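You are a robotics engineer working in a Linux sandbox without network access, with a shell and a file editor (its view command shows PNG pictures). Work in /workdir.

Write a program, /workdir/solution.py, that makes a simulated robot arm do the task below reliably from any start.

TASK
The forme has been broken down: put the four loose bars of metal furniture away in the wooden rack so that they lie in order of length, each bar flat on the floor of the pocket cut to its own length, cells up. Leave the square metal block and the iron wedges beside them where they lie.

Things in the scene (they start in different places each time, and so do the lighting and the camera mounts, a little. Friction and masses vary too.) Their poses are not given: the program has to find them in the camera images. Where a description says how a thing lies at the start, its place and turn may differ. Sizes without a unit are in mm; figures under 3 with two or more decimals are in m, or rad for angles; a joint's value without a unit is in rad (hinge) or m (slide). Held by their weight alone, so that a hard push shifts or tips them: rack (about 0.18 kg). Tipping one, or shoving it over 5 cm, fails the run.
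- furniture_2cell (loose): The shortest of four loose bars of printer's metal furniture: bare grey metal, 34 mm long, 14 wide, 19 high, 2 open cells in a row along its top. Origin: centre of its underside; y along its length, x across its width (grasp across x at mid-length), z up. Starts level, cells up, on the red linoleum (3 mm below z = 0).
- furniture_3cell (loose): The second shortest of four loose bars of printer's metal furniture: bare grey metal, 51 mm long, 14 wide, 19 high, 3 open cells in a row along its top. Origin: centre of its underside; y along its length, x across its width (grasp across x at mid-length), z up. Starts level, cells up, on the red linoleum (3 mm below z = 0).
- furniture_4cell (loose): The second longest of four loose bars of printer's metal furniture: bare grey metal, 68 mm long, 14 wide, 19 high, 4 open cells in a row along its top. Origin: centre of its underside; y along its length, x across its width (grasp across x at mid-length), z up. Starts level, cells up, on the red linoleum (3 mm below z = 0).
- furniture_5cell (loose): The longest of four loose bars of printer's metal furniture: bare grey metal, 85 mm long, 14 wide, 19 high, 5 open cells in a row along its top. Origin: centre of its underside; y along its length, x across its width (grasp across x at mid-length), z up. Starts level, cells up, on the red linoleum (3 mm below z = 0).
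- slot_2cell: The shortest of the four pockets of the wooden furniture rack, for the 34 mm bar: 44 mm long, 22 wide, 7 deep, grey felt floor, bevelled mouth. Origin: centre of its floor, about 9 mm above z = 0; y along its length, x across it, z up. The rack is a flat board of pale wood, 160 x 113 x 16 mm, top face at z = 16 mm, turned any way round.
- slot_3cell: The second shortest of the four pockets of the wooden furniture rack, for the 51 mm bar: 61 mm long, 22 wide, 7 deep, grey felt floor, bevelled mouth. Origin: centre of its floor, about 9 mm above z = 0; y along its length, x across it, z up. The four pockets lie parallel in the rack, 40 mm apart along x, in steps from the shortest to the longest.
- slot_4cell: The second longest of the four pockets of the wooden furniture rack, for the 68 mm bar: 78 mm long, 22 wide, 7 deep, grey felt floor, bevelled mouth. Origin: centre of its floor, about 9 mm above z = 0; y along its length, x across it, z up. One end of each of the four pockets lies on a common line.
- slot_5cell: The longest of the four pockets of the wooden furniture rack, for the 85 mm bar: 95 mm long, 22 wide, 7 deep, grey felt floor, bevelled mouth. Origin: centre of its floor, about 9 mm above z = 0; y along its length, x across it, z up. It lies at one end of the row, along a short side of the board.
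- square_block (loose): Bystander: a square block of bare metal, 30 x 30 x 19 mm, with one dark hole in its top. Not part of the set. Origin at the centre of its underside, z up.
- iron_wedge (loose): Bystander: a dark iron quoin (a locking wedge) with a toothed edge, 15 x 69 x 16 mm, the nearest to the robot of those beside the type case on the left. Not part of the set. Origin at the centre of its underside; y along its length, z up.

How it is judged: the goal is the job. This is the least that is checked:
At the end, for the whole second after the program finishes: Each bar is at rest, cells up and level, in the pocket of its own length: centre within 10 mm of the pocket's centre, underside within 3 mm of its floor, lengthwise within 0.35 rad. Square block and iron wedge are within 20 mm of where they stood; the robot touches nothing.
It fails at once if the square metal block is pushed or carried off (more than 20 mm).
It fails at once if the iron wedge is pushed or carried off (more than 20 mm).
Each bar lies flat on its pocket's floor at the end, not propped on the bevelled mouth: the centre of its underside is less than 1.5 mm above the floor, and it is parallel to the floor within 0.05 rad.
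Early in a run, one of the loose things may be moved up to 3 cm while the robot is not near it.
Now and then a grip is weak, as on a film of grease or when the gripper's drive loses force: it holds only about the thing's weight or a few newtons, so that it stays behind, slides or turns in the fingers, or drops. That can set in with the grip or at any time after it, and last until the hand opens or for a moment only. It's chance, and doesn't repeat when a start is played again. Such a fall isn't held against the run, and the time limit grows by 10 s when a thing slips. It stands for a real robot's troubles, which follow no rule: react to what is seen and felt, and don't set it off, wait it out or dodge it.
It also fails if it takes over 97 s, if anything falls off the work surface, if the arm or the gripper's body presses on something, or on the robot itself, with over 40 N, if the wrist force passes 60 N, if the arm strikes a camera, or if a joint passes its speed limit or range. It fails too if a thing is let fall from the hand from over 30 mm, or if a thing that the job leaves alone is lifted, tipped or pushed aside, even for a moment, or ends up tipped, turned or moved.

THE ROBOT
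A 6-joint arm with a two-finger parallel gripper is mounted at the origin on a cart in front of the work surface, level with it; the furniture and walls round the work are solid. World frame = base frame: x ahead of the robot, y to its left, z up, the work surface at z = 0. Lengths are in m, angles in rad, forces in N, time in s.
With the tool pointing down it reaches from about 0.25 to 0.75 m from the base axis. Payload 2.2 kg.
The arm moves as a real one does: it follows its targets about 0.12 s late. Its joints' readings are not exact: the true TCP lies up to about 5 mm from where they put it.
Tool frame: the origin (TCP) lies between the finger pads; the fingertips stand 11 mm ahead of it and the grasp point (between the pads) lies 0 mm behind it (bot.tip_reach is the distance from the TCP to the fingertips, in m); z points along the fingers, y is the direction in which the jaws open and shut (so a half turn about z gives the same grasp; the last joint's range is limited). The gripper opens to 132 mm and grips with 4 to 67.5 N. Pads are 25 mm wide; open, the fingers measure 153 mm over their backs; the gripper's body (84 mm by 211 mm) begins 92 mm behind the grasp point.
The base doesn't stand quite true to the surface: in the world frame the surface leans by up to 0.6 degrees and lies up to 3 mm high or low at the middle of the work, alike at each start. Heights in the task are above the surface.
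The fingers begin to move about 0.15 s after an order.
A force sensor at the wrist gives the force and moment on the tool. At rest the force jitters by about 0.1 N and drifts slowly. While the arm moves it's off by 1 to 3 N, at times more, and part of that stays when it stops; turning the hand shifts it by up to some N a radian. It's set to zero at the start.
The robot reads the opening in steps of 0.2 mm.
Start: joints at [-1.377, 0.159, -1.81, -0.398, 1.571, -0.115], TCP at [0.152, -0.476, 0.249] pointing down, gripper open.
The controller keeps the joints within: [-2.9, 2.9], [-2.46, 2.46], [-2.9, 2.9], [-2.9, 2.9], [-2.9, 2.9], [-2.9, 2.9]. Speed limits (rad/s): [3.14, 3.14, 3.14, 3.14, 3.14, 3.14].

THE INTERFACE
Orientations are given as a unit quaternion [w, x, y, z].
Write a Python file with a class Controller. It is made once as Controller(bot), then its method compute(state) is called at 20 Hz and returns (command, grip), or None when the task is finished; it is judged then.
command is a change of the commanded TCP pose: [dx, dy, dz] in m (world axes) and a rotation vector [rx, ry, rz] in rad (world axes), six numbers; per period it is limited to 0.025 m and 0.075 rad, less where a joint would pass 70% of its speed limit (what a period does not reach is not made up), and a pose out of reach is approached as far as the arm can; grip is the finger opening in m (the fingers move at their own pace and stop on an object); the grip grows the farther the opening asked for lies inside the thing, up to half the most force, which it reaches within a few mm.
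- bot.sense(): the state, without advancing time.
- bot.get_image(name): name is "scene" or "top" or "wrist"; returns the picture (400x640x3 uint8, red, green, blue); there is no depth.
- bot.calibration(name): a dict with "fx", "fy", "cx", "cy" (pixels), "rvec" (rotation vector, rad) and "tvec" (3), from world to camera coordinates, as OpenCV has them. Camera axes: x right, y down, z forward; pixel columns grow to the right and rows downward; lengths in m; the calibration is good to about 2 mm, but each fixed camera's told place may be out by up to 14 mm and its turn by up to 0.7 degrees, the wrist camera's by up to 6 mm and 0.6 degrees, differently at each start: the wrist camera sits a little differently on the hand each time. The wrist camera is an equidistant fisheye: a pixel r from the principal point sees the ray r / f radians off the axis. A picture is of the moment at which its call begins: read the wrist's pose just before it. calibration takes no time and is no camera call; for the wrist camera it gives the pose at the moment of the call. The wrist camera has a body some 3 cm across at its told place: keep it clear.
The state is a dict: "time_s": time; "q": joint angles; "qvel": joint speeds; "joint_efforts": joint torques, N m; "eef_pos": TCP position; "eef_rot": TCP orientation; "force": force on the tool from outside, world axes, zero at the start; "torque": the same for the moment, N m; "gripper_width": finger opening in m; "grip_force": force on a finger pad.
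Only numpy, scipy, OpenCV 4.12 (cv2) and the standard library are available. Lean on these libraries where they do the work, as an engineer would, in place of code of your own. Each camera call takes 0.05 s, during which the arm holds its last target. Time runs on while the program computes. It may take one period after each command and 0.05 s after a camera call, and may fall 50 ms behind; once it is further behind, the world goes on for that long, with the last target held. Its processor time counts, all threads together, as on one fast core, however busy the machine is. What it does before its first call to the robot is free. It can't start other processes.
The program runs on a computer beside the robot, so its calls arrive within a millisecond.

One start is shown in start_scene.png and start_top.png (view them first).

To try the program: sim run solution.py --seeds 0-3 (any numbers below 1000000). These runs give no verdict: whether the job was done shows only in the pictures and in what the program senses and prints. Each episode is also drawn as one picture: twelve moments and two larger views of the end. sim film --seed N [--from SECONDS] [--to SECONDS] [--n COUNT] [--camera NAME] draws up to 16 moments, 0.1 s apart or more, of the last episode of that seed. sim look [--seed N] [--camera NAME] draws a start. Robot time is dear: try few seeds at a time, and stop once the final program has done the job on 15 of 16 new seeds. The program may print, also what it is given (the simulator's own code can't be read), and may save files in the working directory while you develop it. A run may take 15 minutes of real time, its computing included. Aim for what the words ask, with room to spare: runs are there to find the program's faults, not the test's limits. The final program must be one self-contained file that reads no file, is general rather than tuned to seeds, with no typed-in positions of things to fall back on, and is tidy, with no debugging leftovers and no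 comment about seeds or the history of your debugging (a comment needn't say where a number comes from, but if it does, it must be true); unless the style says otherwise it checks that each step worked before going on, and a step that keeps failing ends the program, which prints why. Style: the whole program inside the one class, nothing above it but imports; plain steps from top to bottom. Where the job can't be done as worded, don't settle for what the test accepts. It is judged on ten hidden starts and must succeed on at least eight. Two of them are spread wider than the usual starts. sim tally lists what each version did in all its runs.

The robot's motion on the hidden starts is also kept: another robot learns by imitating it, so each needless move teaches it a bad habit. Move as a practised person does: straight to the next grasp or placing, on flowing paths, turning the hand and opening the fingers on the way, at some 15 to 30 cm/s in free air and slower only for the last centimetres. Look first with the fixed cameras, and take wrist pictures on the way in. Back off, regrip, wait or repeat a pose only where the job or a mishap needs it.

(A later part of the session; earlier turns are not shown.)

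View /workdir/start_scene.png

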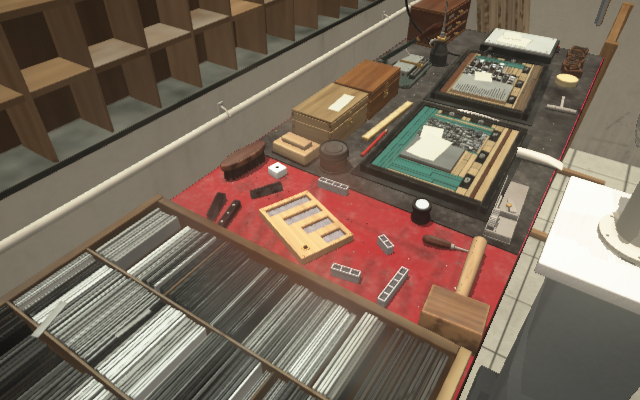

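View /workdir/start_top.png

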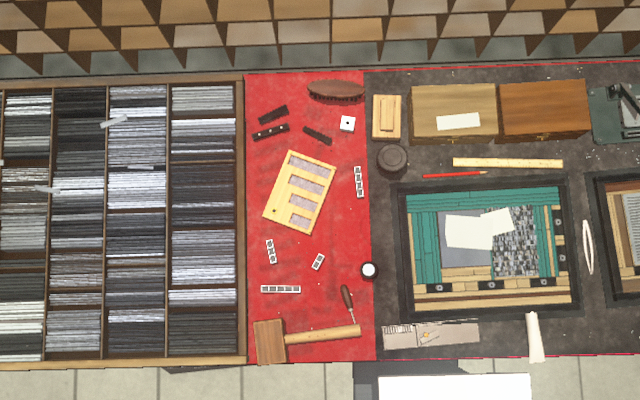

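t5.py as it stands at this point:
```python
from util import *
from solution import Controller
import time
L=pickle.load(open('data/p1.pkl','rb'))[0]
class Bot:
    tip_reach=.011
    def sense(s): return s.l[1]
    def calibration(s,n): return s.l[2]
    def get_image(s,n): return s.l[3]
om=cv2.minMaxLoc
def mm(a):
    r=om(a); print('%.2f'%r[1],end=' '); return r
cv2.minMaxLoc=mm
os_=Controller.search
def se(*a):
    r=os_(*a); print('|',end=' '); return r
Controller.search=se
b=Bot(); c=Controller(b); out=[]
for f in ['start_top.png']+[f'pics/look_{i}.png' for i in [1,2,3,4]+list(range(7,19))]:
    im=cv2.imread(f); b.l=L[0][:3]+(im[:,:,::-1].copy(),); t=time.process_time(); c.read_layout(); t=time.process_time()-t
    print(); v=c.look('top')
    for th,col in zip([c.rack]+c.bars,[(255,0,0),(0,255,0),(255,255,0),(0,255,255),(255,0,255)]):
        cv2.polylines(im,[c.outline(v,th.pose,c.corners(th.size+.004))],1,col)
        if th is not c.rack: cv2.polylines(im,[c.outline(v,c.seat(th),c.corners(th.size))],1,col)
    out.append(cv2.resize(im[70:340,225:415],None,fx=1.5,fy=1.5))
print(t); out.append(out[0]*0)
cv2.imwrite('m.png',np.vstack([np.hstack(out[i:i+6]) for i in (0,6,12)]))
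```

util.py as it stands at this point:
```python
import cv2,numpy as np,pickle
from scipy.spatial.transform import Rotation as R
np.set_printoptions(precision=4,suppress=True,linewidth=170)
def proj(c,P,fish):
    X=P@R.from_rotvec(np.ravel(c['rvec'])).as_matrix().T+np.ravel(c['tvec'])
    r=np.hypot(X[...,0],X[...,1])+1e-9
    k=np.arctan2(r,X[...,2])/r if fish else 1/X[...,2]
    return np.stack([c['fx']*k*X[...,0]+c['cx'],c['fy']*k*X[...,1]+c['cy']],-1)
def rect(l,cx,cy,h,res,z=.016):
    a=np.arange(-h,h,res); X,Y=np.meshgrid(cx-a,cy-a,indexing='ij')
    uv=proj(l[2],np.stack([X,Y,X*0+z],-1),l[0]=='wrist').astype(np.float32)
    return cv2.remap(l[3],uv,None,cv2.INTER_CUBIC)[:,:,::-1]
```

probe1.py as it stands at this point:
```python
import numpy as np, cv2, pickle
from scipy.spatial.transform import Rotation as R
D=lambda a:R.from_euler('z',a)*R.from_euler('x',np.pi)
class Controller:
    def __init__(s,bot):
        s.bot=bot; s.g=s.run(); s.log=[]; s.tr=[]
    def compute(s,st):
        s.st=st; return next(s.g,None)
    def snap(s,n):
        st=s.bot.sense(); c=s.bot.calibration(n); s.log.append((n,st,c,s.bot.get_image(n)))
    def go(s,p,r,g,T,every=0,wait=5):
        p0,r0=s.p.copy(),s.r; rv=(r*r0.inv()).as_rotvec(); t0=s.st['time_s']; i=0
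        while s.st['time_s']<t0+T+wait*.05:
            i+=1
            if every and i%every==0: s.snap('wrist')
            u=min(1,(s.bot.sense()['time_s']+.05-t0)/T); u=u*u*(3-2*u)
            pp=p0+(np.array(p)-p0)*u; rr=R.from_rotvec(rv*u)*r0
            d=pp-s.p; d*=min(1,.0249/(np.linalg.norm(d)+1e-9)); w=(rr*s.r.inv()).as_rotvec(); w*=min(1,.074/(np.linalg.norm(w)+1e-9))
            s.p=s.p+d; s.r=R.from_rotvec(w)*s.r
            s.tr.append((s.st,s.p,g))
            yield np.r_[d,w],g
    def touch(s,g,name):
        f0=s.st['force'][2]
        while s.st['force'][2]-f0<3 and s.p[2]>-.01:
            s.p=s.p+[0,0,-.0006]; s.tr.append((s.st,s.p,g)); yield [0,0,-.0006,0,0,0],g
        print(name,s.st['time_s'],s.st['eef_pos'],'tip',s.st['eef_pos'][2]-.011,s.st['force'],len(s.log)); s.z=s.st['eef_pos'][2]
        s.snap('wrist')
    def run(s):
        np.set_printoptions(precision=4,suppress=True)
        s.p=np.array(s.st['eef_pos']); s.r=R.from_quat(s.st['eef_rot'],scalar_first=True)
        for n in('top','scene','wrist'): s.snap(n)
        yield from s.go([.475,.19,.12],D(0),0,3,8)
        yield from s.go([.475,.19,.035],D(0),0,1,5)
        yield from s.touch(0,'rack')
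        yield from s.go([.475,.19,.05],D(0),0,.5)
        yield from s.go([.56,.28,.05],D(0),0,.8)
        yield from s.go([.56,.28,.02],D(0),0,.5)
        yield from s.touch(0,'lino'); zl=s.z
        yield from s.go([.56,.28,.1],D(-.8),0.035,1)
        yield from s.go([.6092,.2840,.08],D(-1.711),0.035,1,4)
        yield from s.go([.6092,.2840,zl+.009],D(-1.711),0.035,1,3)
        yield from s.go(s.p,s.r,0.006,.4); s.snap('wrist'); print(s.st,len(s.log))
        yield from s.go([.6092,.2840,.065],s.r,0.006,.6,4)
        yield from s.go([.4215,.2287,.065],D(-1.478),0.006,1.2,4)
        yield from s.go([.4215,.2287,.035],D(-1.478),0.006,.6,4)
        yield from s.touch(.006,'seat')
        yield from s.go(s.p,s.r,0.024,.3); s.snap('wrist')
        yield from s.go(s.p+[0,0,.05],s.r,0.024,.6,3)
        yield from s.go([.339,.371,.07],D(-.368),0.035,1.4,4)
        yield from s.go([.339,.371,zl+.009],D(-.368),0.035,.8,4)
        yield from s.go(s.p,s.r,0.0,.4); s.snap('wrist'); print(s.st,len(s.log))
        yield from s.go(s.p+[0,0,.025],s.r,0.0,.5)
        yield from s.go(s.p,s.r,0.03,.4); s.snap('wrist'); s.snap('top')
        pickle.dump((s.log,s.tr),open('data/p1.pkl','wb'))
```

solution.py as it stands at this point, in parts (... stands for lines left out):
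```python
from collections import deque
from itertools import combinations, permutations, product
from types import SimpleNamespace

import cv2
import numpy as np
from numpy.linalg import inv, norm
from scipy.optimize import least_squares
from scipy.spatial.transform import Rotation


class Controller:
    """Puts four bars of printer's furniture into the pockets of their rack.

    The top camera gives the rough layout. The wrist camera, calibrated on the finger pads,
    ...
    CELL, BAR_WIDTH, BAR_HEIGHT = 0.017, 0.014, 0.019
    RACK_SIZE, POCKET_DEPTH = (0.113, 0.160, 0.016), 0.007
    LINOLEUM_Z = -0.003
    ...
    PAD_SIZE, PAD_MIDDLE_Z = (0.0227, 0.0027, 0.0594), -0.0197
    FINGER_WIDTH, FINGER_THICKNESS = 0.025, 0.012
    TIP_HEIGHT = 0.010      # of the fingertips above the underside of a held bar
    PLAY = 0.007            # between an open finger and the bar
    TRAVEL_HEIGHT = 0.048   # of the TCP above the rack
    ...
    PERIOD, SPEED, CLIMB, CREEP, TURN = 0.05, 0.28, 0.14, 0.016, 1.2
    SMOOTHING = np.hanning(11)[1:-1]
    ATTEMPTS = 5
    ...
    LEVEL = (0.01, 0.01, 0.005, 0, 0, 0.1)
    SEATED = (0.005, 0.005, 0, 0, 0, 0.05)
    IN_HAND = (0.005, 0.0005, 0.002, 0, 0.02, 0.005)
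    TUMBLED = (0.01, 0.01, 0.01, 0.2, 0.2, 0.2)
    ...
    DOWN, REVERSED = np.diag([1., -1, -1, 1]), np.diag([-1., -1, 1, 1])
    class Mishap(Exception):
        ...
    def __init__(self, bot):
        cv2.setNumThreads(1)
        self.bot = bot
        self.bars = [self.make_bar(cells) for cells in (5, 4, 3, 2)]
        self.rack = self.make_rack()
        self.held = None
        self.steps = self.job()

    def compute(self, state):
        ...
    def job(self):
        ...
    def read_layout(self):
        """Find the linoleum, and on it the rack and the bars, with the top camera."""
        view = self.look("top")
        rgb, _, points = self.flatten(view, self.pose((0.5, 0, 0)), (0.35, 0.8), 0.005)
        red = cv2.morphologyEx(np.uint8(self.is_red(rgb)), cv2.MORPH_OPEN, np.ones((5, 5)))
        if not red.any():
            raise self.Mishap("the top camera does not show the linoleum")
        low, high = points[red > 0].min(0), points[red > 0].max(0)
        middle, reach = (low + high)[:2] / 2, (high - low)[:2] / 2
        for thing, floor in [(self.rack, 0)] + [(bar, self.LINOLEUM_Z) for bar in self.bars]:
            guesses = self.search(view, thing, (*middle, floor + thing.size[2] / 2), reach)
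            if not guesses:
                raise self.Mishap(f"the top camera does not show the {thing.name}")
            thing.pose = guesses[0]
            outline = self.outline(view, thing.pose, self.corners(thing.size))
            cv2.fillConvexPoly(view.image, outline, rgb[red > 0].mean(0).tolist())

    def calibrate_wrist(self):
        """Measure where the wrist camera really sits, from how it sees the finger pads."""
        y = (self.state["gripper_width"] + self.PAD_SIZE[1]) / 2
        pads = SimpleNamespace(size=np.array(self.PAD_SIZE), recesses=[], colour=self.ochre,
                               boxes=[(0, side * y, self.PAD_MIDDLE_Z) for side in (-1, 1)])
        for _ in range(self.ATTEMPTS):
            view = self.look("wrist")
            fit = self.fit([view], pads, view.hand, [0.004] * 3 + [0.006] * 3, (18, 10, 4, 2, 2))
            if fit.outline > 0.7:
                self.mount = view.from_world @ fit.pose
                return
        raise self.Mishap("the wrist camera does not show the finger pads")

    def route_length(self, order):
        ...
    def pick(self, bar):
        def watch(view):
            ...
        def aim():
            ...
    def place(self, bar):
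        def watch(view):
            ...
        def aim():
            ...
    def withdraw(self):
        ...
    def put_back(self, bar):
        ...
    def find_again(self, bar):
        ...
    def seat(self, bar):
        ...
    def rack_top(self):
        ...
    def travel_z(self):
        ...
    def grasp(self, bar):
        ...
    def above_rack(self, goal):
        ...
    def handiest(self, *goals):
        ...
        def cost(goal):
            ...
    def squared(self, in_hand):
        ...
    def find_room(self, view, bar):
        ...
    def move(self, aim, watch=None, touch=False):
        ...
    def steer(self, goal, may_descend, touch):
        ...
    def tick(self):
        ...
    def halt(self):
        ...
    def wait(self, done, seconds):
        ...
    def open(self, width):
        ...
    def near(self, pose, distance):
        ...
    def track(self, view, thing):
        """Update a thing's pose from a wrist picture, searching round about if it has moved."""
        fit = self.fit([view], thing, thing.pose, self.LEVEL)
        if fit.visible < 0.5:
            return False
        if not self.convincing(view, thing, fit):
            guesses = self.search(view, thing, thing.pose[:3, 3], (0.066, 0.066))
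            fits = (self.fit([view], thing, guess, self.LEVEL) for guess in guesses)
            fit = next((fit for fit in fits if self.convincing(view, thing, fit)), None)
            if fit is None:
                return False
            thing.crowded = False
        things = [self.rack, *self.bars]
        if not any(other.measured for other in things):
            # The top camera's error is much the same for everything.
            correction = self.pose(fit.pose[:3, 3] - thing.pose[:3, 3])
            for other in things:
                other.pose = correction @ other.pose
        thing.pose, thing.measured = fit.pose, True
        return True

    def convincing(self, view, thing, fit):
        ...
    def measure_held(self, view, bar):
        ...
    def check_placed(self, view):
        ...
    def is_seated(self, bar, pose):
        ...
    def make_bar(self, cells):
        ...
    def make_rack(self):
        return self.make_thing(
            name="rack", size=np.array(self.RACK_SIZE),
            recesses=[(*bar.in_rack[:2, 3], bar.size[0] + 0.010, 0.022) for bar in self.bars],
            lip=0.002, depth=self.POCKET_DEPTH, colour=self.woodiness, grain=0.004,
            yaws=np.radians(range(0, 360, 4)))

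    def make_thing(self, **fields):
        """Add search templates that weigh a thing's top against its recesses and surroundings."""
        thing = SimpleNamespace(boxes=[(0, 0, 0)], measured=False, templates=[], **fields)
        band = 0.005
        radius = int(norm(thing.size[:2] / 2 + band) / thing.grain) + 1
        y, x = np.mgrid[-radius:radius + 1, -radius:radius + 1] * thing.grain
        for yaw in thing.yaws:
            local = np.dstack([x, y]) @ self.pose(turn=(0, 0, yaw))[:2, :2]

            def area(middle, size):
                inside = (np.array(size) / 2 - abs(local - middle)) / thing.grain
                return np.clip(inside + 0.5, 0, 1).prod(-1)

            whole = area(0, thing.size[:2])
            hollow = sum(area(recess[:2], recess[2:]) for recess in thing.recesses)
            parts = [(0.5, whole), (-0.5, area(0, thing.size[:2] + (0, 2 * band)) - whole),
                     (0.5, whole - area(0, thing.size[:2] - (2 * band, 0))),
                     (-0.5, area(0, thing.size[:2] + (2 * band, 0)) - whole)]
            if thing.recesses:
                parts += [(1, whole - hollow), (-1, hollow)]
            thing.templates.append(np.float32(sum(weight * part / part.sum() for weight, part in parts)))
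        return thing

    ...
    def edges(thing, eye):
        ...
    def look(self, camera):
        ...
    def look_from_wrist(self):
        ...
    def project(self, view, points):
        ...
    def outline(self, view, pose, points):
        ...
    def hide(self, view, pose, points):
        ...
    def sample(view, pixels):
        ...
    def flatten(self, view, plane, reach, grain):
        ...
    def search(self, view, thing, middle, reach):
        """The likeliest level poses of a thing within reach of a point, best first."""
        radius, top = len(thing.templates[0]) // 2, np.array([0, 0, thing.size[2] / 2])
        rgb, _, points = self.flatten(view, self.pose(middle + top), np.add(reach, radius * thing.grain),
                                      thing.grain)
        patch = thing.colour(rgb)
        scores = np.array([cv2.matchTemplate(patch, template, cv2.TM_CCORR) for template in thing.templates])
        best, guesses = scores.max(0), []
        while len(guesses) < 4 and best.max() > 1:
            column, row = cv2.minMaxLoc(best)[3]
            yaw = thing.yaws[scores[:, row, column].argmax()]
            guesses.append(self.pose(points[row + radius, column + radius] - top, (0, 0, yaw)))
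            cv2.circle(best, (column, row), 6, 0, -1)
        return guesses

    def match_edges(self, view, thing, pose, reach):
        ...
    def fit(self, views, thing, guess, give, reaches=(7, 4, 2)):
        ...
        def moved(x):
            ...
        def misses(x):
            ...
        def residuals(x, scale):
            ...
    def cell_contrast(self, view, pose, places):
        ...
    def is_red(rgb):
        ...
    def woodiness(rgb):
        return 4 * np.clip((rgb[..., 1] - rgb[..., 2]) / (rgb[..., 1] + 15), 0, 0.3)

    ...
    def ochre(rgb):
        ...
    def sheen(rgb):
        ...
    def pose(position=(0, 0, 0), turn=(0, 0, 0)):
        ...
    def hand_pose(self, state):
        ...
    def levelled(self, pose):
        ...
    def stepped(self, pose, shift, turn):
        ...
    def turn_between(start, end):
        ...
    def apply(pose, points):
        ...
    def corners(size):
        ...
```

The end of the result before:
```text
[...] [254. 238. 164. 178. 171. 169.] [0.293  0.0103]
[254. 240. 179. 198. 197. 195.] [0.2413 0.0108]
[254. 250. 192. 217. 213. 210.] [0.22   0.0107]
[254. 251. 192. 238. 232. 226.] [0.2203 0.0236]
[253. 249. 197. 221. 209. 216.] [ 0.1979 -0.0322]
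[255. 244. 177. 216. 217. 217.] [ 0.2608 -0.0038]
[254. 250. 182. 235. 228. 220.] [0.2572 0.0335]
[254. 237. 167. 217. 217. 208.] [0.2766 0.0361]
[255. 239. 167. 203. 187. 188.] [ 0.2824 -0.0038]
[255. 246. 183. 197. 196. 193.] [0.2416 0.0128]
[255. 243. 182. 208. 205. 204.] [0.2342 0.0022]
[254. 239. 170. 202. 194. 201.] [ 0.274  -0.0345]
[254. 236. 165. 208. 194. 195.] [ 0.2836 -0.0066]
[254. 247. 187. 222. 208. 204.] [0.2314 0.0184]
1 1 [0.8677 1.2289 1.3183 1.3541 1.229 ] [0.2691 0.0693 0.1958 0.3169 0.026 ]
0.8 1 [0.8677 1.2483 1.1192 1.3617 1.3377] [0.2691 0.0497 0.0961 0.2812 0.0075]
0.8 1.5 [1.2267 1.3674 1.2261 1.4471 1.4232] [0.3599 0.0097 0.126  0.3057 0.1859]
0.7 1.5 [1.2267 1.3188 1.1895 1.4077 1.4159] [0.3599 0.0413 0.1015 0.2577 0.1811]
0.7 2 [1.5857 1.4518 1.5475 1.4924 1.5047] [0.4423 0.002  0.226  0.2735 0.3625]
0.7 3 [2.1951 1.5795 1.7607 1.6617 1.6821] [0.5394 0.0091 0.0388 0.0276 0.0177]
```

```bash
cd /workdir; python3 - <<'E'
s=open('solution.py').read()
a=s.index("        for thing, floor in [(self.rack, 0)]"); b=s.index("    def calibrate_wrist")
s=s[:a]+'''
        def guesses(thing, floor):
            found = self.search(view, thing, (*middle, floor + thing.size[2] / 2), reach)
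            if not found:
                raise self.Mishap(f"the top camera does not show the {thing.name}")
            return found

        def merit(choice):
            """A bar half passes for one of another length, but no two can lie in one place."""
            clashes = pdist([guess.pose[:2, 3] for guess in choice]) < 0.020
            return sum(guess.score for guess in choice) - clashes.sum()

        self.rack.pose = guesses(self.rack, 0)[0].pose
        outline = self.outline(view, self.rack.pose, self.corners(self.rack.size))
        cv2.fillConvexPoly(view.image, outline, rgb[red > 0].mean(0).tolist())
        metal = [*self.bars, self.block]
        choices = product(*(guesses(thing, self.LINOLEUM_Z) for thing in metal))
        for thing, guess in zip(metal, max(choices, key=merit)):
            thing.pose = guess.pose

'''+s[b:]
s=s.replace("from scipy.spatial.transform","from scipy.spatial.distance import pdist\nfrom scipy.spatial.transform")
s=s.replace("        self.rack = self.make_rack()\n","        self.rack, self.block = self.make_rack(), self.make_block()\n")
s=s.replace("    def make_thing(",'''    def make_block(self):
        return self.make_thing(
            name="square block", size=np.array([0.030, 0.030, 0.019]), recesses=[],
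            colour=self.sheen, grain=0.002, yaws=np.radians(range(0, 90, 10)))

    def make_thing(''')
s=s.replace("best.max() > 1:","best.max() > 0.6:")
s=s.replace("""            guesses.append(self.pose(points[row + radius, column + radius] - top, (0, 0, yaw)))
""","""            pose = self.pose(points[row + radius, column + radius] - top, (0, 0, yaw))
            guesses.append(SimpleNamespace(pose=pose, score=best[row, column]))
""")
s=s.replace("self.fit([view], thing, guess, self.LEVEL) for","self.fit([view], thing, guess.pose, self.LEVEL) for")
s=s.replace("things = [self.rack, *self.bars]","things = [self.rack, self.block, *self.bars]")
s=s.replace("4 * np.clip((rgb[..., 1] - rgb[..., 2]) / (rgb[..., 1] + 15), 0, 0.3)","5 * np.clip((rgb[..., 1] - rgb[..., 2]) / (rgb[..., 1] + 15), 0, 0.25)")
s=s.replace("[(1, whole - hollow), (-1, hollow)]","[(1.3, whole - hollow), (-1.3, hollow)]")
open('solution.py','w').write(s)
E
OMP_NUM_THREADS=1 python3 t5.py
cat > dev_tail.py <<'E'


import pickle, time, os, hashlib
Base = Controller
class Controller(Base):
    def __init__(s, bot):
        super().__init__(bot); s.log=[]; s.tr=[]; s.ev=[]; np.set_printoptions(precision=1, suppress=True, linewidth=200)
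    def say(s,*a): s.ev.append('%.2f #%d '%(s.state['time_s'],len(s.log)-1)+' '.join(map(str,a)))
    def look(s, cam):
        st=s.bot.sense(); c=s.bot.calibration(cam); v=super().look(cam); s.log.append((cam,st,c,np.uint8(v.image))); return v
    def fit(s, views, thing, guess, give, *a):
        f=super().fit(views,thing,guess,give,*a); p=f.pose
        if give is s.IN_HAND or not hasattr(thing,'name'): p=inv(views[0].hand)@p
        if give is s.SEATED: p=inv(s.seat(thing))@p
        kind={id(s.IN_HAND):'hand',id(s.SEATED):'seated',id(s.TUMBLED):'tumbled'}.get(id(give),'')
        s.say('  fit',getattr(thing,'name','pads'),kind,p[:3,3]*1e3,Rotation.from_matrix(p[:3,:3]).as_euler('ZYX',True),'vis %.2f out %.2f rec %.2f'%(f.visible,f.outline,f.recesses))
        if kind=='seated' and f.visible>.8: thing.res=(p[:2,3]*1e3,round(f.recesses,2))
        return f
    def search(s,*a,**k):
        r=super().search(*a,**k); s.say('  search',a[1].name,[round(float(g.score),2) for g in r]); return r
    def pick(s,bar):
        yield from super().pick(bar); s.say('PICKED',bar.name,s.hand[:3,3]*1e3,'in hand',bar.in_hand[:3,3]*1e3,'shift %.1f play %.1f'%(bar.shift*1e3,bar.play*1e3),'bar-rack z %.1f'%((bar.pose[2,3]-s.rack.pose[2,3])*1e3))
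    def open(s,w):
        if s.held: s.say('RELEASE',(inv(s.seat(s.held))@s.hand@s.held.in_hand)[:3,3]*1e3,s.state['force'])
        yield from super().open(w)
    def compute(s, st):
        try: r=super().compute(st)
        except Exception:
            import traceback; print(traceback.format_exc()); r=None
        s.tr.append((st,s.command[:3,3].copy(),s.grip))
        if r is None:
            s.look('wrist'); s.look('scene')
            n='data/r_%s.pkl'%hashlib.md5(s.log[0][2]['tvec'].tobytes()+str(time.time()).encode()).hexdigest()[:5]; pickle.dump((s.log,s.tr,s.ev),open(n,'wb')); print(n)
            print('\n'.join(e for e in s.ev if '   ' not in e[:16] or 'pads' in e)); print('seated',*[getattr(b,'res',[None])[0] for b in s.bars])
        return r
E
cat solution.py dev_tail.py > dev.py; sim run dev.py --seeds 0-1
```

View /workdir/m.png

```text
1.77 1.09 0.90 0.71 | 1.55 1.04 1.00 0.86 | 1.55 1.24 1.21 1.01 | 1.53 1.29 1.22 1.21 | 1.67 1.31 1.28 1.27 | 1.39 1.18 0.82 0.67 | 
1.84 1.19 0.92 0.74 | 1.30 1.02 1.00 1.00 | 1.39 1.09 1.08 1.07 | 1.54 1.12 1.11 1.11 | 1.69 1.30 1.26 1.17 | 1.60 0.86 0.74 0.73 | 
1.34 0.98 0.81 0.60 | 1.58 1.02 0.94 0.92 | 1.35 1.23 1.23 0.99 | 1.47 1.25 1.20 1.12 | 1.27 1.26 1.26 1.26 | 1.62 0.83 0.71 0.70 | 
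1.81 1.18 0.99 0.79 | 1.50 1.05 1.02 0.96 | 1.60 1.21 1.21 1.07 | 1.56 1.24 1.24 1.24 | 1.74 1.24 1.23 1.22 | 1.67 0.95 0.70 0.69 | 
1.66 1.15 0.85 0.77 | 1.50 1.10 1.08 0.98 | 1.73 1.27 1.11 1.01 | 1.63 1.33 1.28 1.26 | 1.69 1.37 1.33 1.28 | 1.41 0.82 0.72 0.71 | 
1.48 1.09 0.86 0.75 | 1.55 1.22 1.19 0.93 | 1.69 1.29 1.14 1.05 | 1.41 1.40 1.37 1.30 | 1.57 1.46 1.36 1.29 | 1.42 0.78 0.75 0.70 | 
1.42 0.96 0.75 0.73 | 1.44 1.00 0.98 0.90 | 1.58 1.22 1.20 0.97 | 1.52 1.30 1.26 1.24 | 1.60 1.31 1.31 1.29 | 1.55 0.84 0.69 0.68 | 
1.49 0.94 0.84 0.81 | 1.52 1.00 0.99 0.91 | 1.52 1.25 1.24 1.10 | 1.60 1.36 1.24 1.23 | 1.36 1.36 1.35 1.23 | 1.37 0.88 0.70 0.68 | 
1.74 1.17 0.99 0.74 | 1.36 1.25 1.15 0.95 | 1.67 1.18 1.02 1.00 | 1.46 1.34 1.22 1.11 | 1.47 1.46 1.25 1.22 | 1.36 0.81 0.80 0.74 | 
1.52 1.02 0.91 0.68 | 1.68 1.19 1.16 1.01 | 1.82 1.42 1.39 1.15 | 1.61 1.50 1.41 1.41 | 1.75 1.53 1.46 1.45 | 1.54 0.84 0.77 0.71 | 
1.74 1.17 0.88 0.77 | 1.53 1.17 1.12 1.00 | 1.73 1.30 1.16 1.04 | 1.64 1.41 1.36 1.28 | 1.49 1.44 1.38 1.37 | 1.54 0.78 0.76 0.73 | 
1.78 1.08 0.97 0.76 | 1.35 1.04 0.98 0.83 | 1.49 1.12 1.05 0.93 | 1.42 1.30 1.22 1.14 | 1.49 1.29 1.19 1.17 | 1.41 0.81 0.78 0.67 | 
1.70 1.19 0.89 0.74 | 1.80 1.24 1.13 1.09 | 1.55 1.46 1.41 1.11 | 1.58 1.49 1.41 1.38 | 1.78 1.43 1.40 1.39 | 1.44 0.80 0.71 0.69 | 
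1.82 1.08 0.92 0.79 | 1.52 1.06 0.94 0.92 | 1.55 1.30 1.26 1.03 | 1.42 1.33 1.30 1.30 | 1.65 1.28 1.25 1.25 | 1.49 0.82 0.76 0.71 | 
1.72 1.10 0.99 0.69 | 1.38 1.11 1.10 0.99 | 1.66 1.21 1.15 1.09 | 1.60 1.31 1.24 1.23 | 1.52 1.41 1.23 1.21 | 1.39 0.77 0.68 0.68 | 
1.78 1.27 0.98 0.71 | 1.70 1.14 1.10 1.09 | 1.57 1.37 1.37 1.33 | 1.83 1.34 1.33 1.31 | 1.64 1.57 1.37 1.28 | 1.35 0.71 0.70 0.70 | 
1.32 0.91 0.77 0.71 | 1.42 1.06 1.02 0.98 | 1.46 1.27 1.21 1.07 | 1.44 1.33 1.27 1.17 | 1.55 1.34 1.32 1.31 | 1.38 1.09 0.76 0.68 | 
0.16520145099999972
seed 0: stopped at 3.68 s: the arm or the gripper's body pressed on something with over 40 N (gripper body/arm wrist3 on sorts_case_c1) (3.68 s, 0.13 s of it while the program computed)
  peaks (forces smoothed over 0.04 s; joint_speed as a share of its limit): {'wrist_N': 56.33, 'joint_speed': 0.26}
seed 1: stopped at 3.73 s: the arm or the gripper's body pressed on something with over 40 N (gripper body/arm wrist3 on sorts_case_c1) (3.73 s, 0.12 s of it while the program computed)
  peaks (forces smoothed over 0.04 s; joint_speed as a share of its limit): {'wrist_N': 46.72, 'joint_speed': 0.29}
seed 0 drawn, picture: /workdir/pics/film_4_0.png
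seed 1 drawn, picture: /workdir/pics/film_4_1.png
2 run
```

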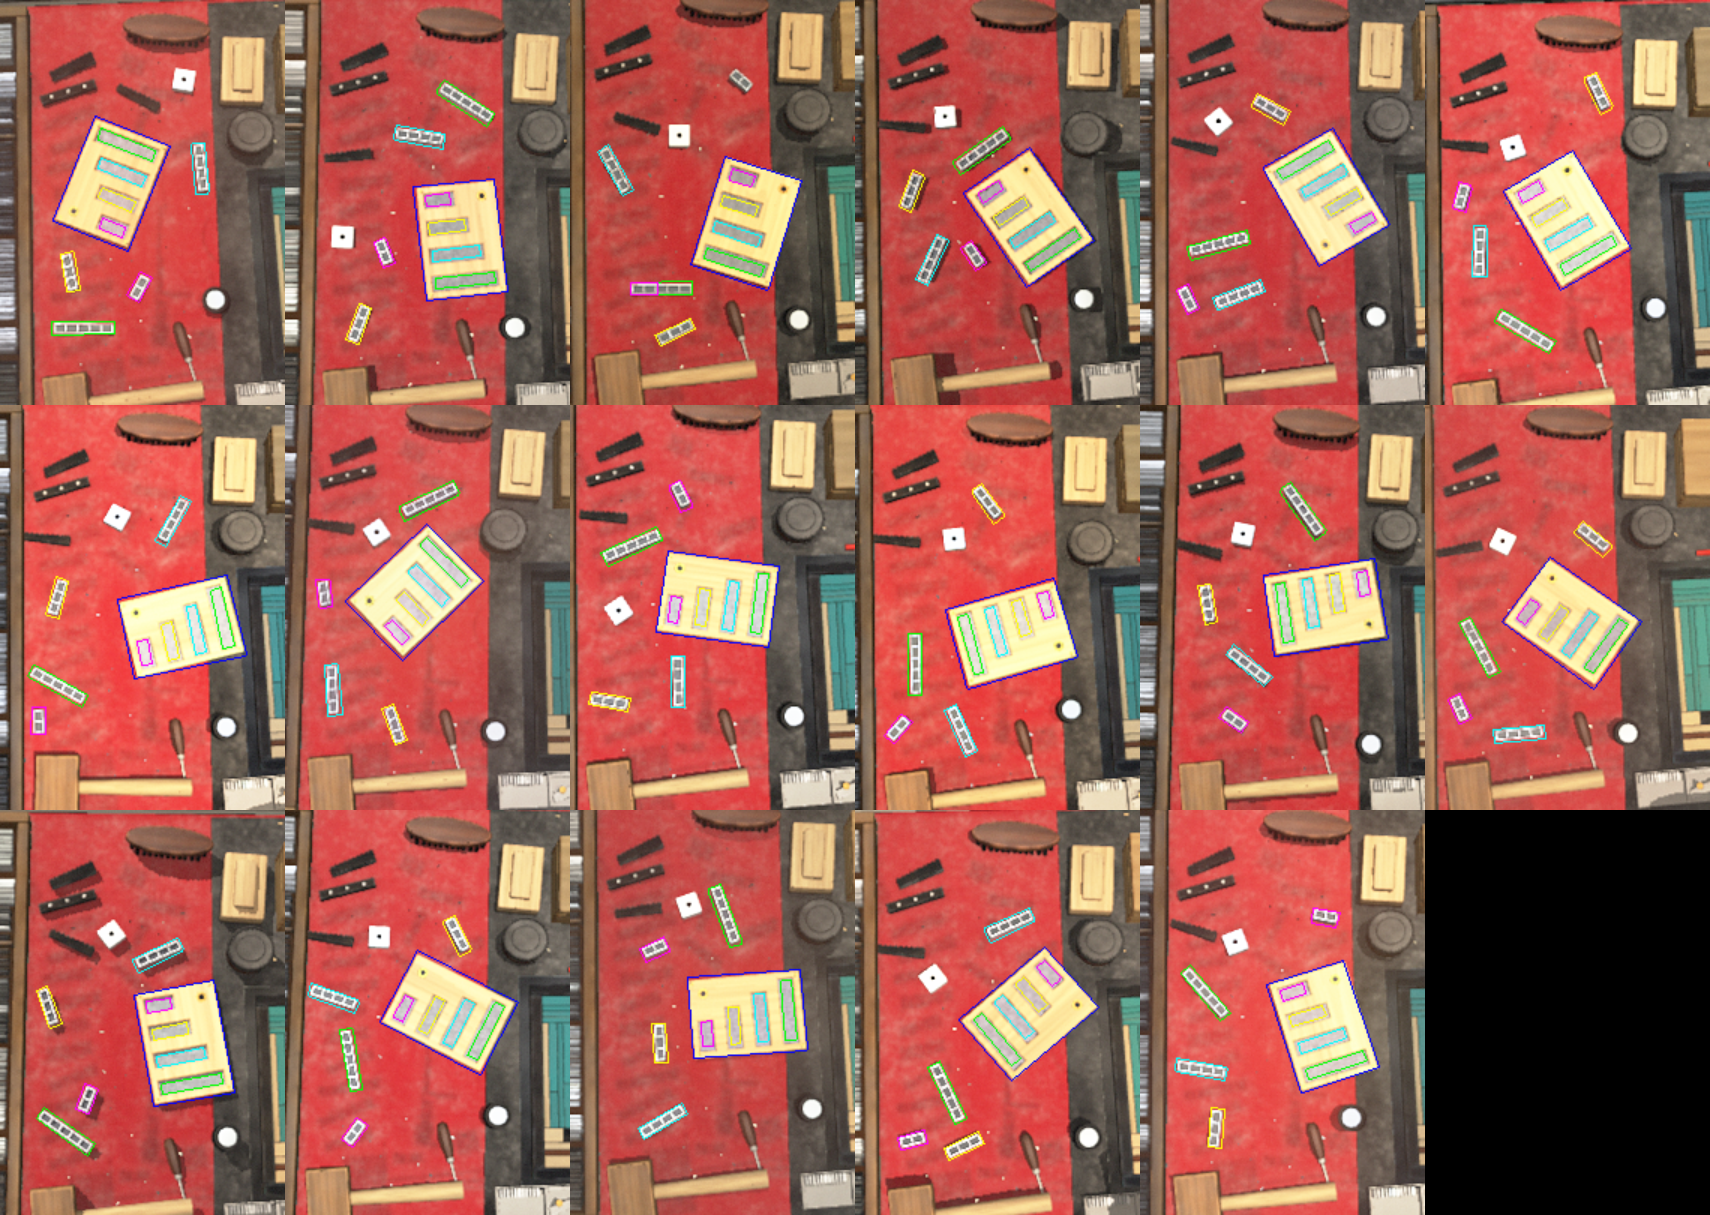

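View /workdir/pics/film_4_0.png

```bash
cd /workdir; sim tally; ls data
```

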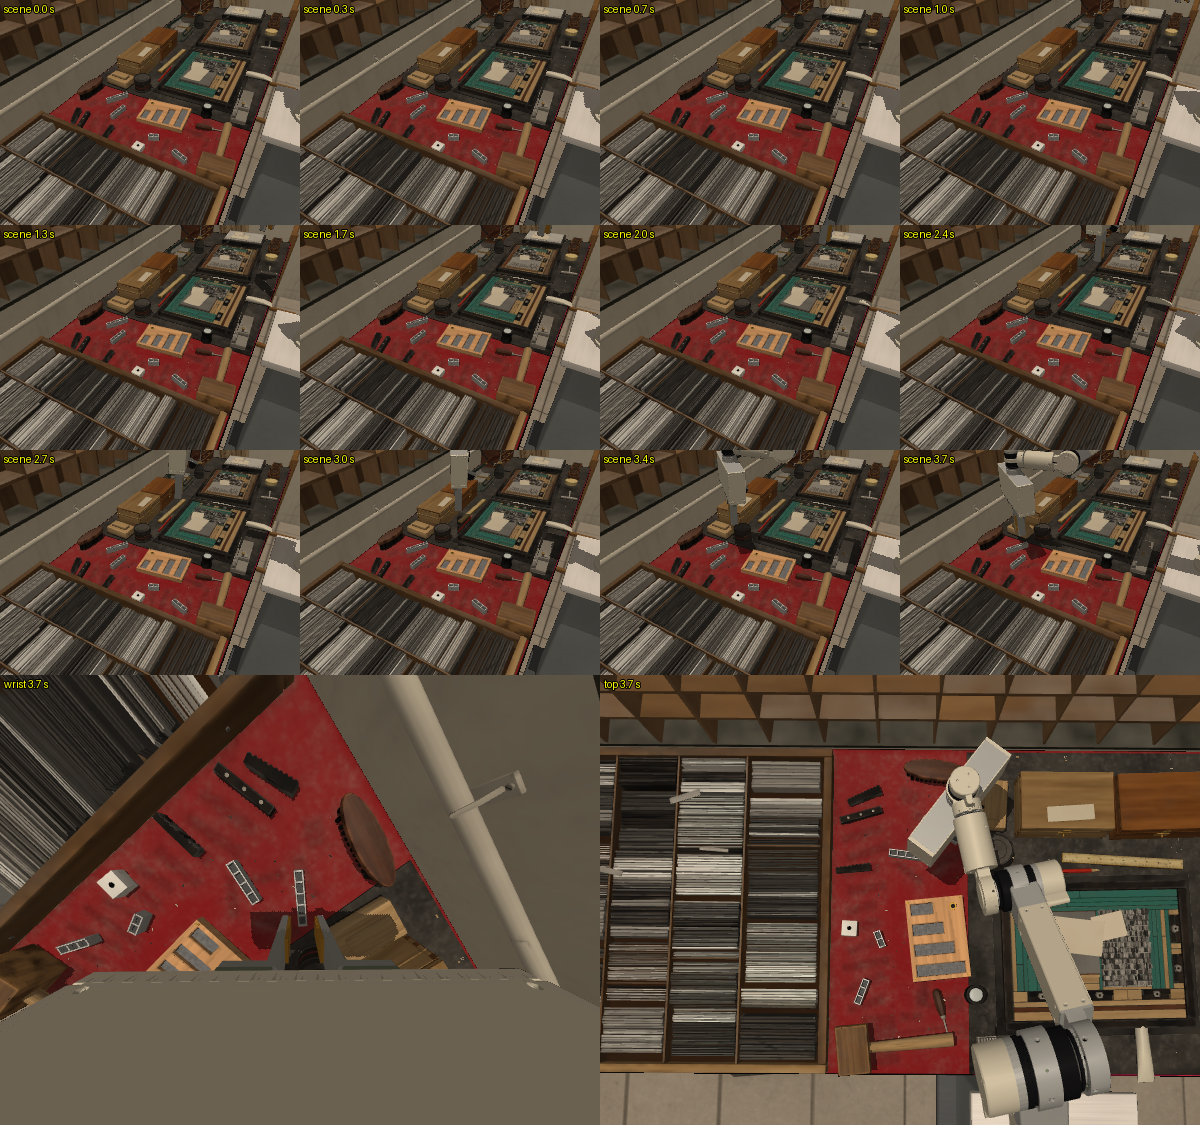

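```text
version 1, probe0.py: 1 runs, on seeds 0; peak wrist force 1 N, highest fall 0 mm, largest shift of a thing to be left alone 0 mm
version 2, probe1.py: 1 runs, on seeds 0; peak wrist force 21 N, highest fall 14 mm, largest shift of a thing to be left alone 0 mm
version 3, dev.py: 2 runs, on seeds 0-1; peak wrist force 56 N, highest fall 0 mm, largest shift of a thing to be left alone 0 mm
The program as it stands hasn't run.
p0.pkl
p1.pkl
```

```bash
cd /workdir; python3 -c "
from util import *
L,tr=pickle.load(open('data/p0.pkl','rb'))
z=lambda i,x,y,w,h,s:cv2.resize(L[i][3][y:y+h,x:x+w,::-1],None,fx=s,fy=s,interpolation=cv2.INTER_CUBIC)
cv2.imwrite('m.png',cv2.convertScaleAbs(np.vstack([z(11,0,0,500,320,3),z(10,70,0,500,220,3)]),alpha=1.4))
"; sim film --seed 0 --from 3.6 --to 3.68 --n 1 --camera scene;  sim film --seed 1 --from 3.7 --to 3.73 --n 1 --camera top
```

View /workdir/m.png

View /workdir/pics/film_4_1.png

```text
picture: /workdir/pics/part_0_0.png
picture: /workdir/pics/part_1_1.png
```

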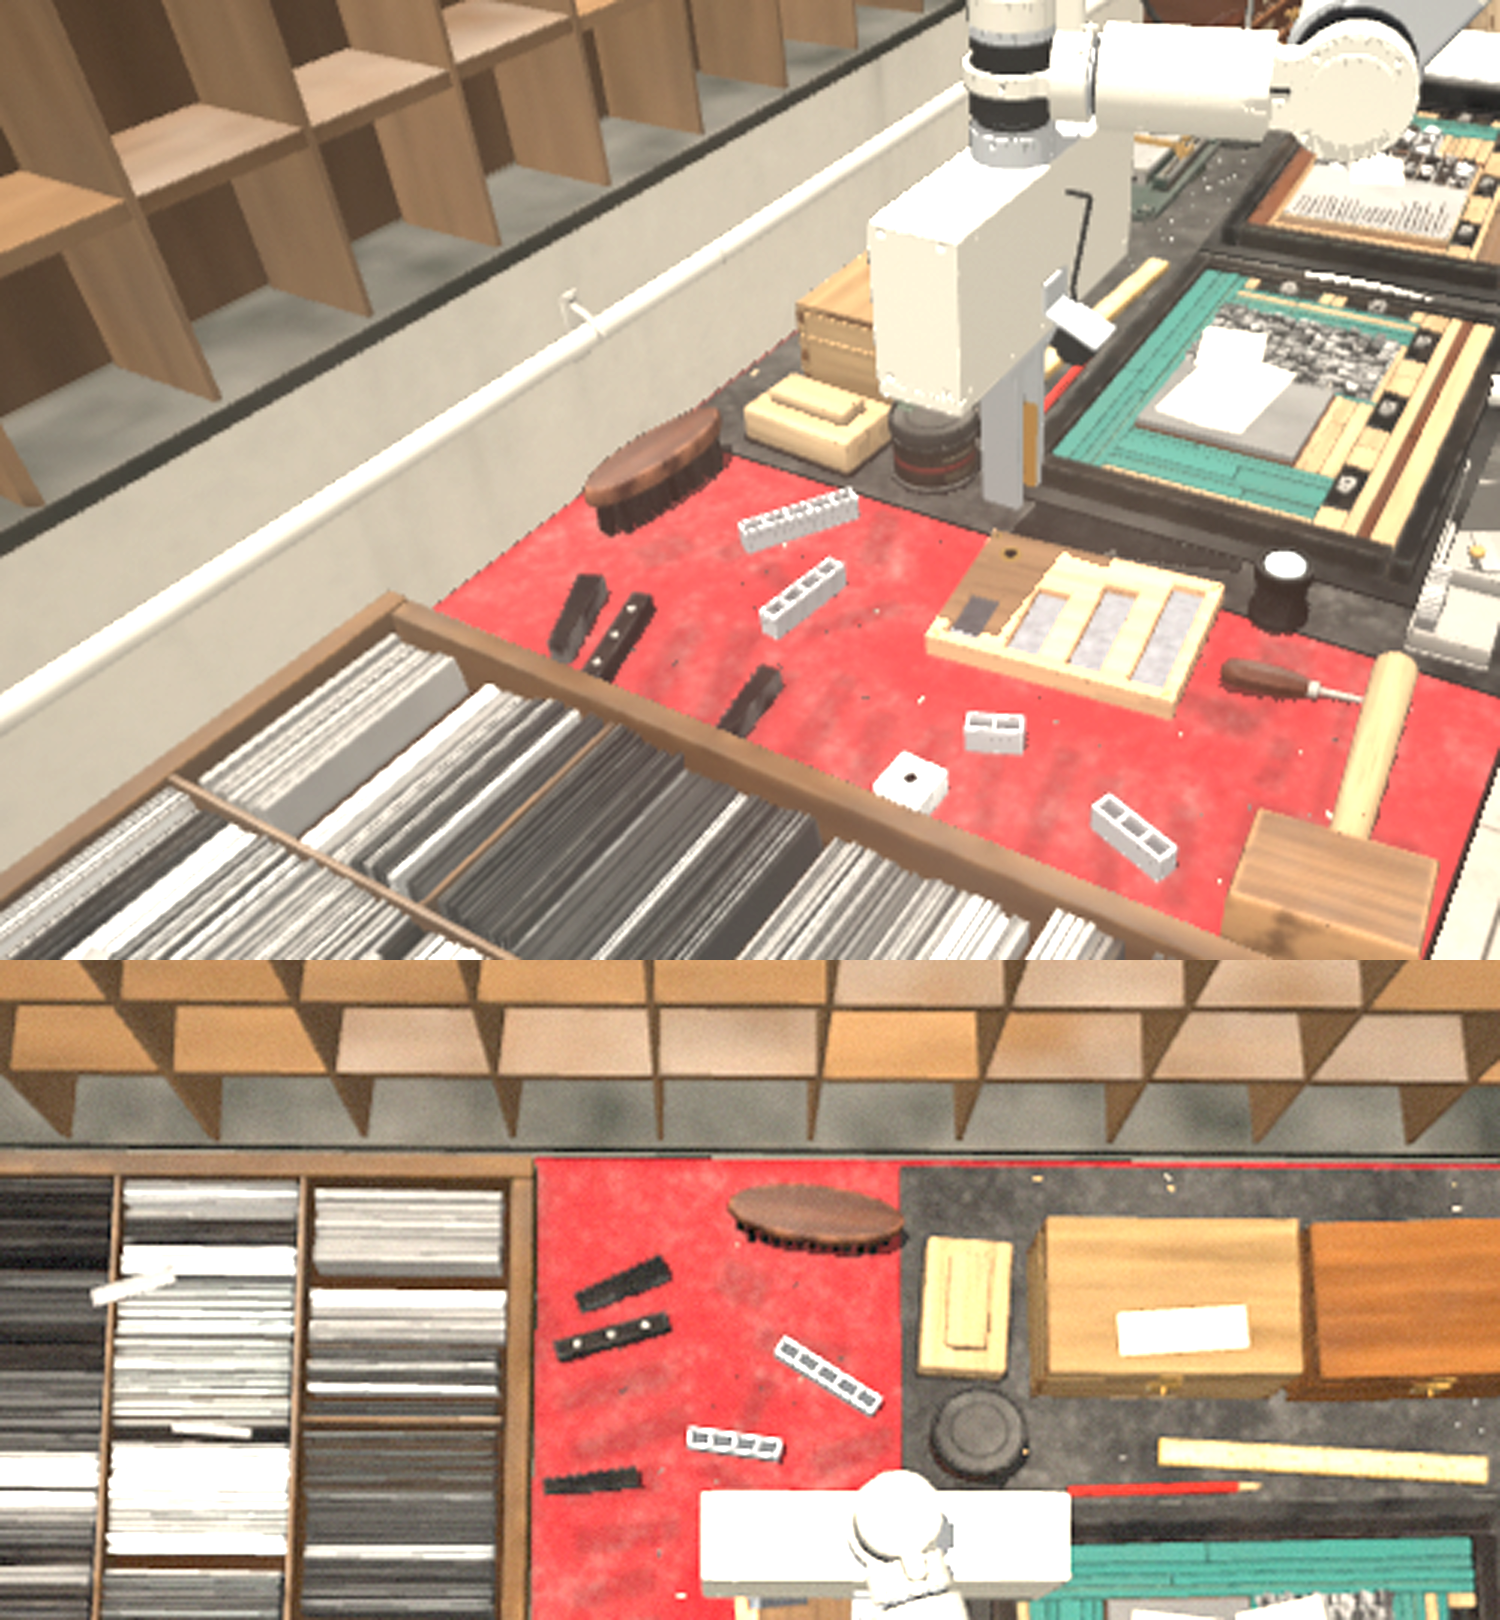

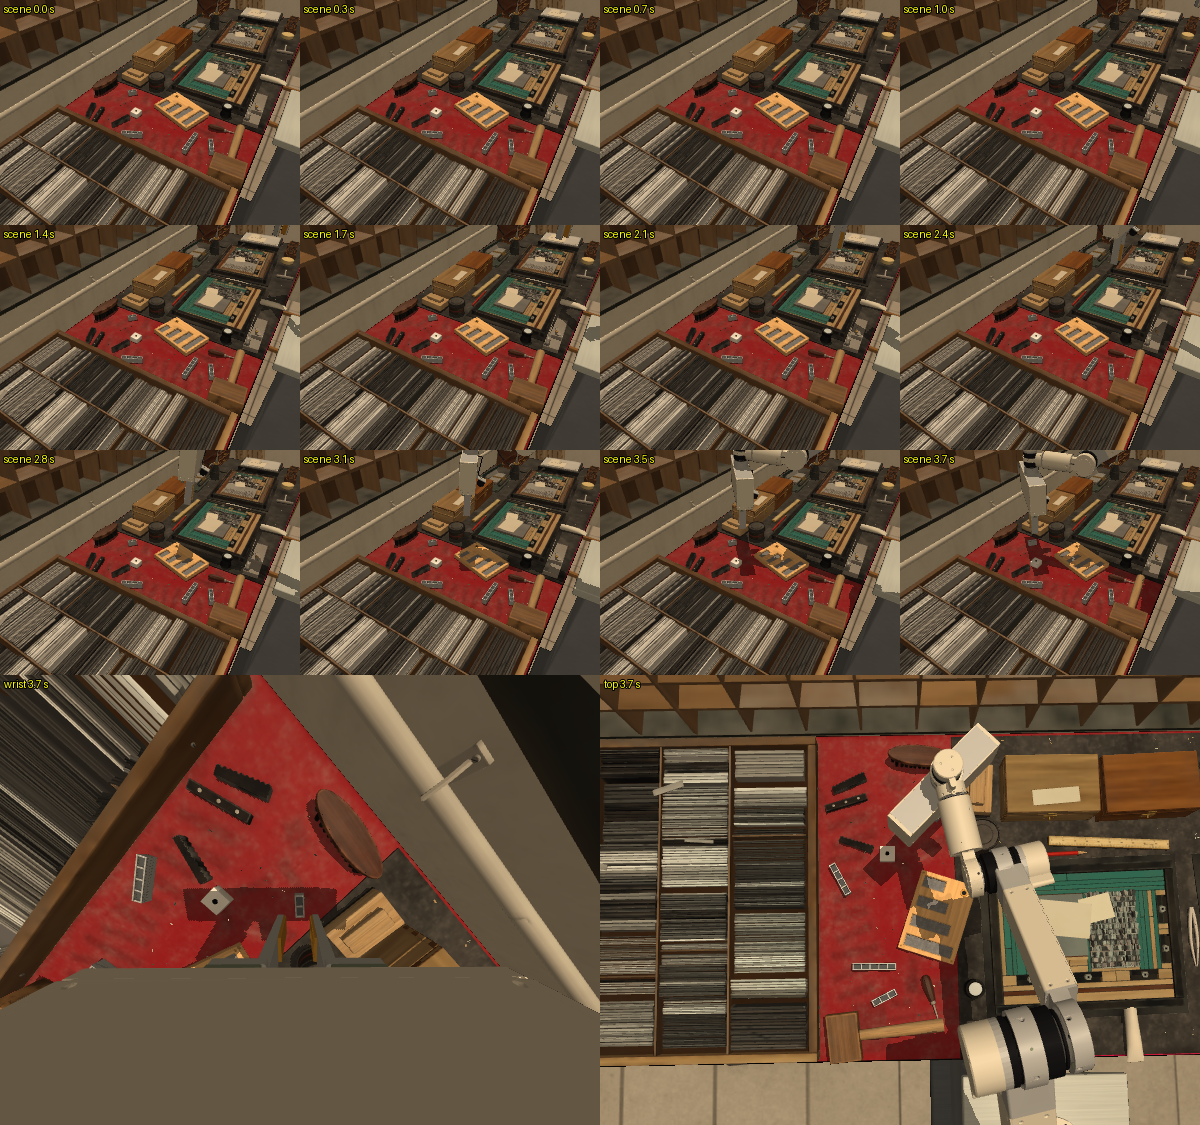

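```bash
cd /workdir; cat > t7.py <<'E'
from util import *
from scipy.optimize import least_squares
L,tr=pickle.load(open('data/p0.pkl','rb'))
S=lambda x,y:(x/3-.5,y/3-.5); T=lambda x,y:(70+x/3-.5,(y-960)/3-.5)
def refine(c,P,uv):
    r0=R.from_rotvec(c['rvec']); C0=-r0.inv().apply(c['tvec'])
    def mk(p):
        r=R.from_rotvec(p[:3]*.007)*r0; return dict(c,rvec=r.as_rotvec(),tvec=-r.apply(C0+p[3:]*.008))
    s=least_squares(lambda p:np.r_[(proj(mk(p),np.array(P),0)-uv).ravel(),p],np.zeros(6)); print(s.fun.round(1)); return mk(s.x)
P=[(.6098,.2843,.012),(.660,.2155,.012),(.441,.336,.012),(.3395,.3686,.012)]
cs=refine(L[11][2],P,[S(802,588),S(797,508),S(995,720),S(1135,826)])
ct=refine(L[10][2],P,[T(735,1442),T(829,1372),(291,237),(274.5,285.5)])
def ray(c,uv):
    r=R.from_rotvec(c['rvec']).inv(); return -r.apply(c['tvec']),r.apply([(uv[0]-c['cx'])/c['fx'],(uv[1]-c['cy'])/c['fy'],1])
def at(c,uv,ax,val): o,d=ray(c,uv); return o+d*(val-o[ax])/d[ax]
def line_hit(a,b,uv):
    o,d1=ray(cs,a); d2=ray(cs,b)[1]; n=np.cross(d1,d2); o2,d=ray(ct,uv); return o2+d*((o-o2)@n)/(d@n)
for u in (T(300,1145),T(800,1148)): print('shelf top edge',line_hit(S(0,535),S(930,12),u))
e=line_hit(S(0,535),S(930,12),T(800,1148))
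print('shelf bottom',at(cs,S(0,556),0,e[0]),at(cs,S(940,22),0,e[0]))
print('2nd shelf',line_hit(S(122,203),S(447,72),T(800,1078)))
print('table back edge',at(cs,S(440,608),2,-.007),at(ct,T(700,1160),2,-.007))
print('pipe',[at(cs,S(600,335),0,x) for x in (.76,.78,.8,.82)],'bracket',[at(cs,S(568,300),0,x) for x in (.82,.85)])
print('case top edge',line_hit(S(400,595),S(1250,958),T(530,1400)), at(ct,T(535,1400),2,-.007))
def tri(a,b):
    o,d=ray(cs,a); o2,d2=ray(ct,b); t=np.linalg.lstsq(np.c_[d,-d2],o2-o,rcond=None)[0]; return o+d*t[0],o2+d2*t[1]
print('body top',tri(S(868,222),T(700,1490)),tri(S(957,246),T(700,1581)),L[10][1]['eef_pos'])
print('box top',tri(S(797,303),T(1043,1217)))
print('mallet',tri(S(1262,812),(279,316)),'bottle',tri(S(1285,565),(378,288)))
E
python3 t7.py
```

```text
[ 0.1 -0.6  0.3  0.1 -0.1  1.  -0.3 -0.4  0.1  0.2 -0.4  0.7  0.3 -0.4]
[-0.1 -0.1 -0.2  0.7 -0.4  0.2  0.7 -0.7  0.6 -0.1  0.2 -0.4 -0.1 -0.7]
shelf top edge [0.7516 0.5536 0.2395]
shelf top edge [0.7503 0.2448 0.2354]
shelf bottom [0.7503 0.6276 0.2333] [ 0.7503 -0.1594  0.2171]
2nd shelf [0.7559 0.2488 0.3329]
table back edge [ 0.8278  0.3947 -0.007 ] [ 0.8298  0.3096 -0.007 ]
pipe [array([0.76  , 0.2645, 0.1483]), array([0.78  , 0.2456, 0.1336]), array([0.8   , 0.2268, 0.1189]), array([0.82  , 0.208 , 0.1042])] bracket [array([0.82  , 0.2289, 0.1415]), array([0.85  , 0.2016, 0.1212])]
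case top edge [0.6356 0.4312 0.037 ] [ 0.6454  0.4322 -0.007 ]
body top (array([0.5219, 0.3036, 0.2896]), array([0.5264, 0.3063, 0.2904])) (array([0.4719, 0.3052, 0.2884]), array([0.474 , 0.3063, 0.2887])) [0.5003 0.1996 0.0809]
box top (array([0.7551, 0.0651, 0.0748]), array([0.7578, 0.0668, 0.0753]))
mallet (array([0.2758, 0.3585, 0.0463]), array([0.2759, 0.3586, 0.0463])) bottle (array([0.333 , 0.1524, 0.0354]), array([0.3326, 0.1523, 0.0354]))
```

```bash
cd /workdir; python3 - <<'E'
s=open('probe1.py').read()
s=s[:s.index("        yield from s.go([.475,.19,.12]")]+'''
        yield from s.go([.58,.27,.075],D(np.pi/4),0.03,3.3,12)
        for yaw,x in((np.pi/4,.635),(np.pi/2,.63),(3*np.pi/4,.625)):
            yield from s.go([x,.27,.075],D(yaw),0.03,1.); s.snap('wrist')
            f0=s.st['force'][0]
            while f0-s.st['force'][0]<4 and s.p[0]<.68:
                s.p=s.p+[.0007,0,0]; yield [.0007,0,0,0,0,0],.03
            print(yaw,s.st['eef_pos'],s.st['force'])
            yield from s.go([.625,.27,.075],s.r,.03,.4,0,0)
        pickle.dump((s.log,s.tr),open('data/p2.pkl','wb'))
'''
open('probe2.py','w').write(s)
E
sim run probe2.py --seeds 2
```

```text
seed 2: ran (15.1 s)
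  peaks (forces smoothed over 0.04 s; joint_speed as a share of its limit): {'wrist_N': 26.59, 'joint_speed': 0.4}
  printed:
    0.7853981633974483 [0.6564 0.2696 0.0758] [-13.3024  -1.9263   3.0403]
    1.5707963267948966 [0.6427 0.2721 0.0758] [-12.9677  -2.8494   2.2683]
    2.356194490192345 [0.6563 0.2696 0.0758] [-8.4043 -2.2578  1.68  ]
seed 2 drawn, picture: /workdir/pics/film_5_2.png
1 run
```

```bash
cd /workdir; cat > t8.py <<'E'
from util import *
from scipy.optimize import least_squares
tr=sum([pickle.load(open(f'data/p{i}.pkl','rb'))[1] for i in range(3)],[])
q=np.array([t[0]['q'] for t in tr]); P=np.array([t[0]['eef_pos'] for t in tr])
def fk(p,q):
    a=q[:,1]; b=a-q[:,2]; c=b+q[:,3]
    r=p[0]*np.sin(a)+p[1]*np.sin(b)+p[2]*np.sin(c)+p[3]*np.cos(c); z=p[4]+p[0]*np.cos(a)+p[1]*np.cos(b)+p[2]*np.cos(c)-p[3]*np.sin(c)
    return r,z
rr=P[:,0]*np.cos(q[:,0])+P[:,1]*np.sin(q[:,0]); print('side offset',np.mean(-P[:,0]*np.sin(q[:,0])+P[:,1]*np.cos(q[:,0])))
s=least_squares(lambda p:np.concatenate(fk(p,q))-np.r_[rr,P[:,2]],[.3,.3,.15,.25,.15]); print(s.x,s.fun.std()); p=s.x
for r0 in(.42,.5,.7):
  for lean in(-48,-25,-17,0,25,48):
    c=np.pi/2+np.radians(lean)
    mk=lambda x:np.array([[0,x[0],x[1],c-x[0]+x[1]]])
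    x=least_squares(lambda x:np.concatenate(fk(p,mk(x)))-[r0,.02],[.6,-2]); print(r0,lean,mk(x.x)[0,1:],'j4 r,z',round(r0-p[2]*np.sin(c)-p[3]*np.cos(c),3),round(.02-p[2]*np.cos(c)+p[3]*np.sin(c),3),round(x.cost,6))
E
python3 t8.py
```

```text
side offset 0.05698664783451408
[0.3709 0.2933 0.1677 0.2504 0.2472] 1.564270639370571e-07
0.42 -48 [ 1.6461 -2.504  -3.417 ] j4 r,z 0.122 0.063 0.0
0.42 -25 [ 1.0962 -2.6541 -2.6159] j4 r,z 0.162 0.176 0.0
0.42 -17 [ 0.8658 -2.6094 -2.2012] j4 r,z 0.186 0.21 0.0
0.42 0 [ 0.5717 -2.3929 -1.3939] j4 r,z 0.252 0.27 0.0
0.42 25 [ 0.5825 -1.9416 -0.517 ] j4 r,z 0.374 0.318 0.0
0.42 48 [ 0.8151 -1.4578  0.1357] j4 r,z 0.494 0.312 0.0
0.5 -48 [ 1.4123 -2.3248 -3.0041] j4 r,z 0.202 0.063 0.0
0.5 -25 [ 0.9488 -2.3962 -2.2105] j4 r,z 0.242 0.176 0.0
0.5 -17 [ 0.8071 -2.3395 -1.8725] j4 r,z 0.266 0.21 0.0
0.5 0 [ 0.648  -2.1149 -1.1921] j4 r,z 0.332 0.27 0.0
0.5 25 [ 0.7252 -1.6289 -0.347 ] j4 r,z 0.454 0.318 0.0
0.5 48 [ 1.0045 -1.0409  0.3632] j4 r,z 0.574 0.312 0.0
0.7 -48 [ 1.2827 -1.701  -2.2507] j4 r,z 0.402 0.063 0.0
0.7 -25 [ 1.0212 -1.6766 -1.5633] j4 r,z 0.442 0.176 0.0
0.7 -17 [ 0.9722 -1.5923 -1.2903] j4 r,z 0.466 0.21 0.0
0.7 0 [ 0.97   -1.2899 -0.6891] j4 r,z 0.532 0.27 0.0
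0.7 25 [ 1.3384 -0.2829  0.3858] j4 r,z 0.654 0.318 0.0
0.7 48 [1.487  0.     0.9215] j4 r,z 0.774 0.312 0.006317
```

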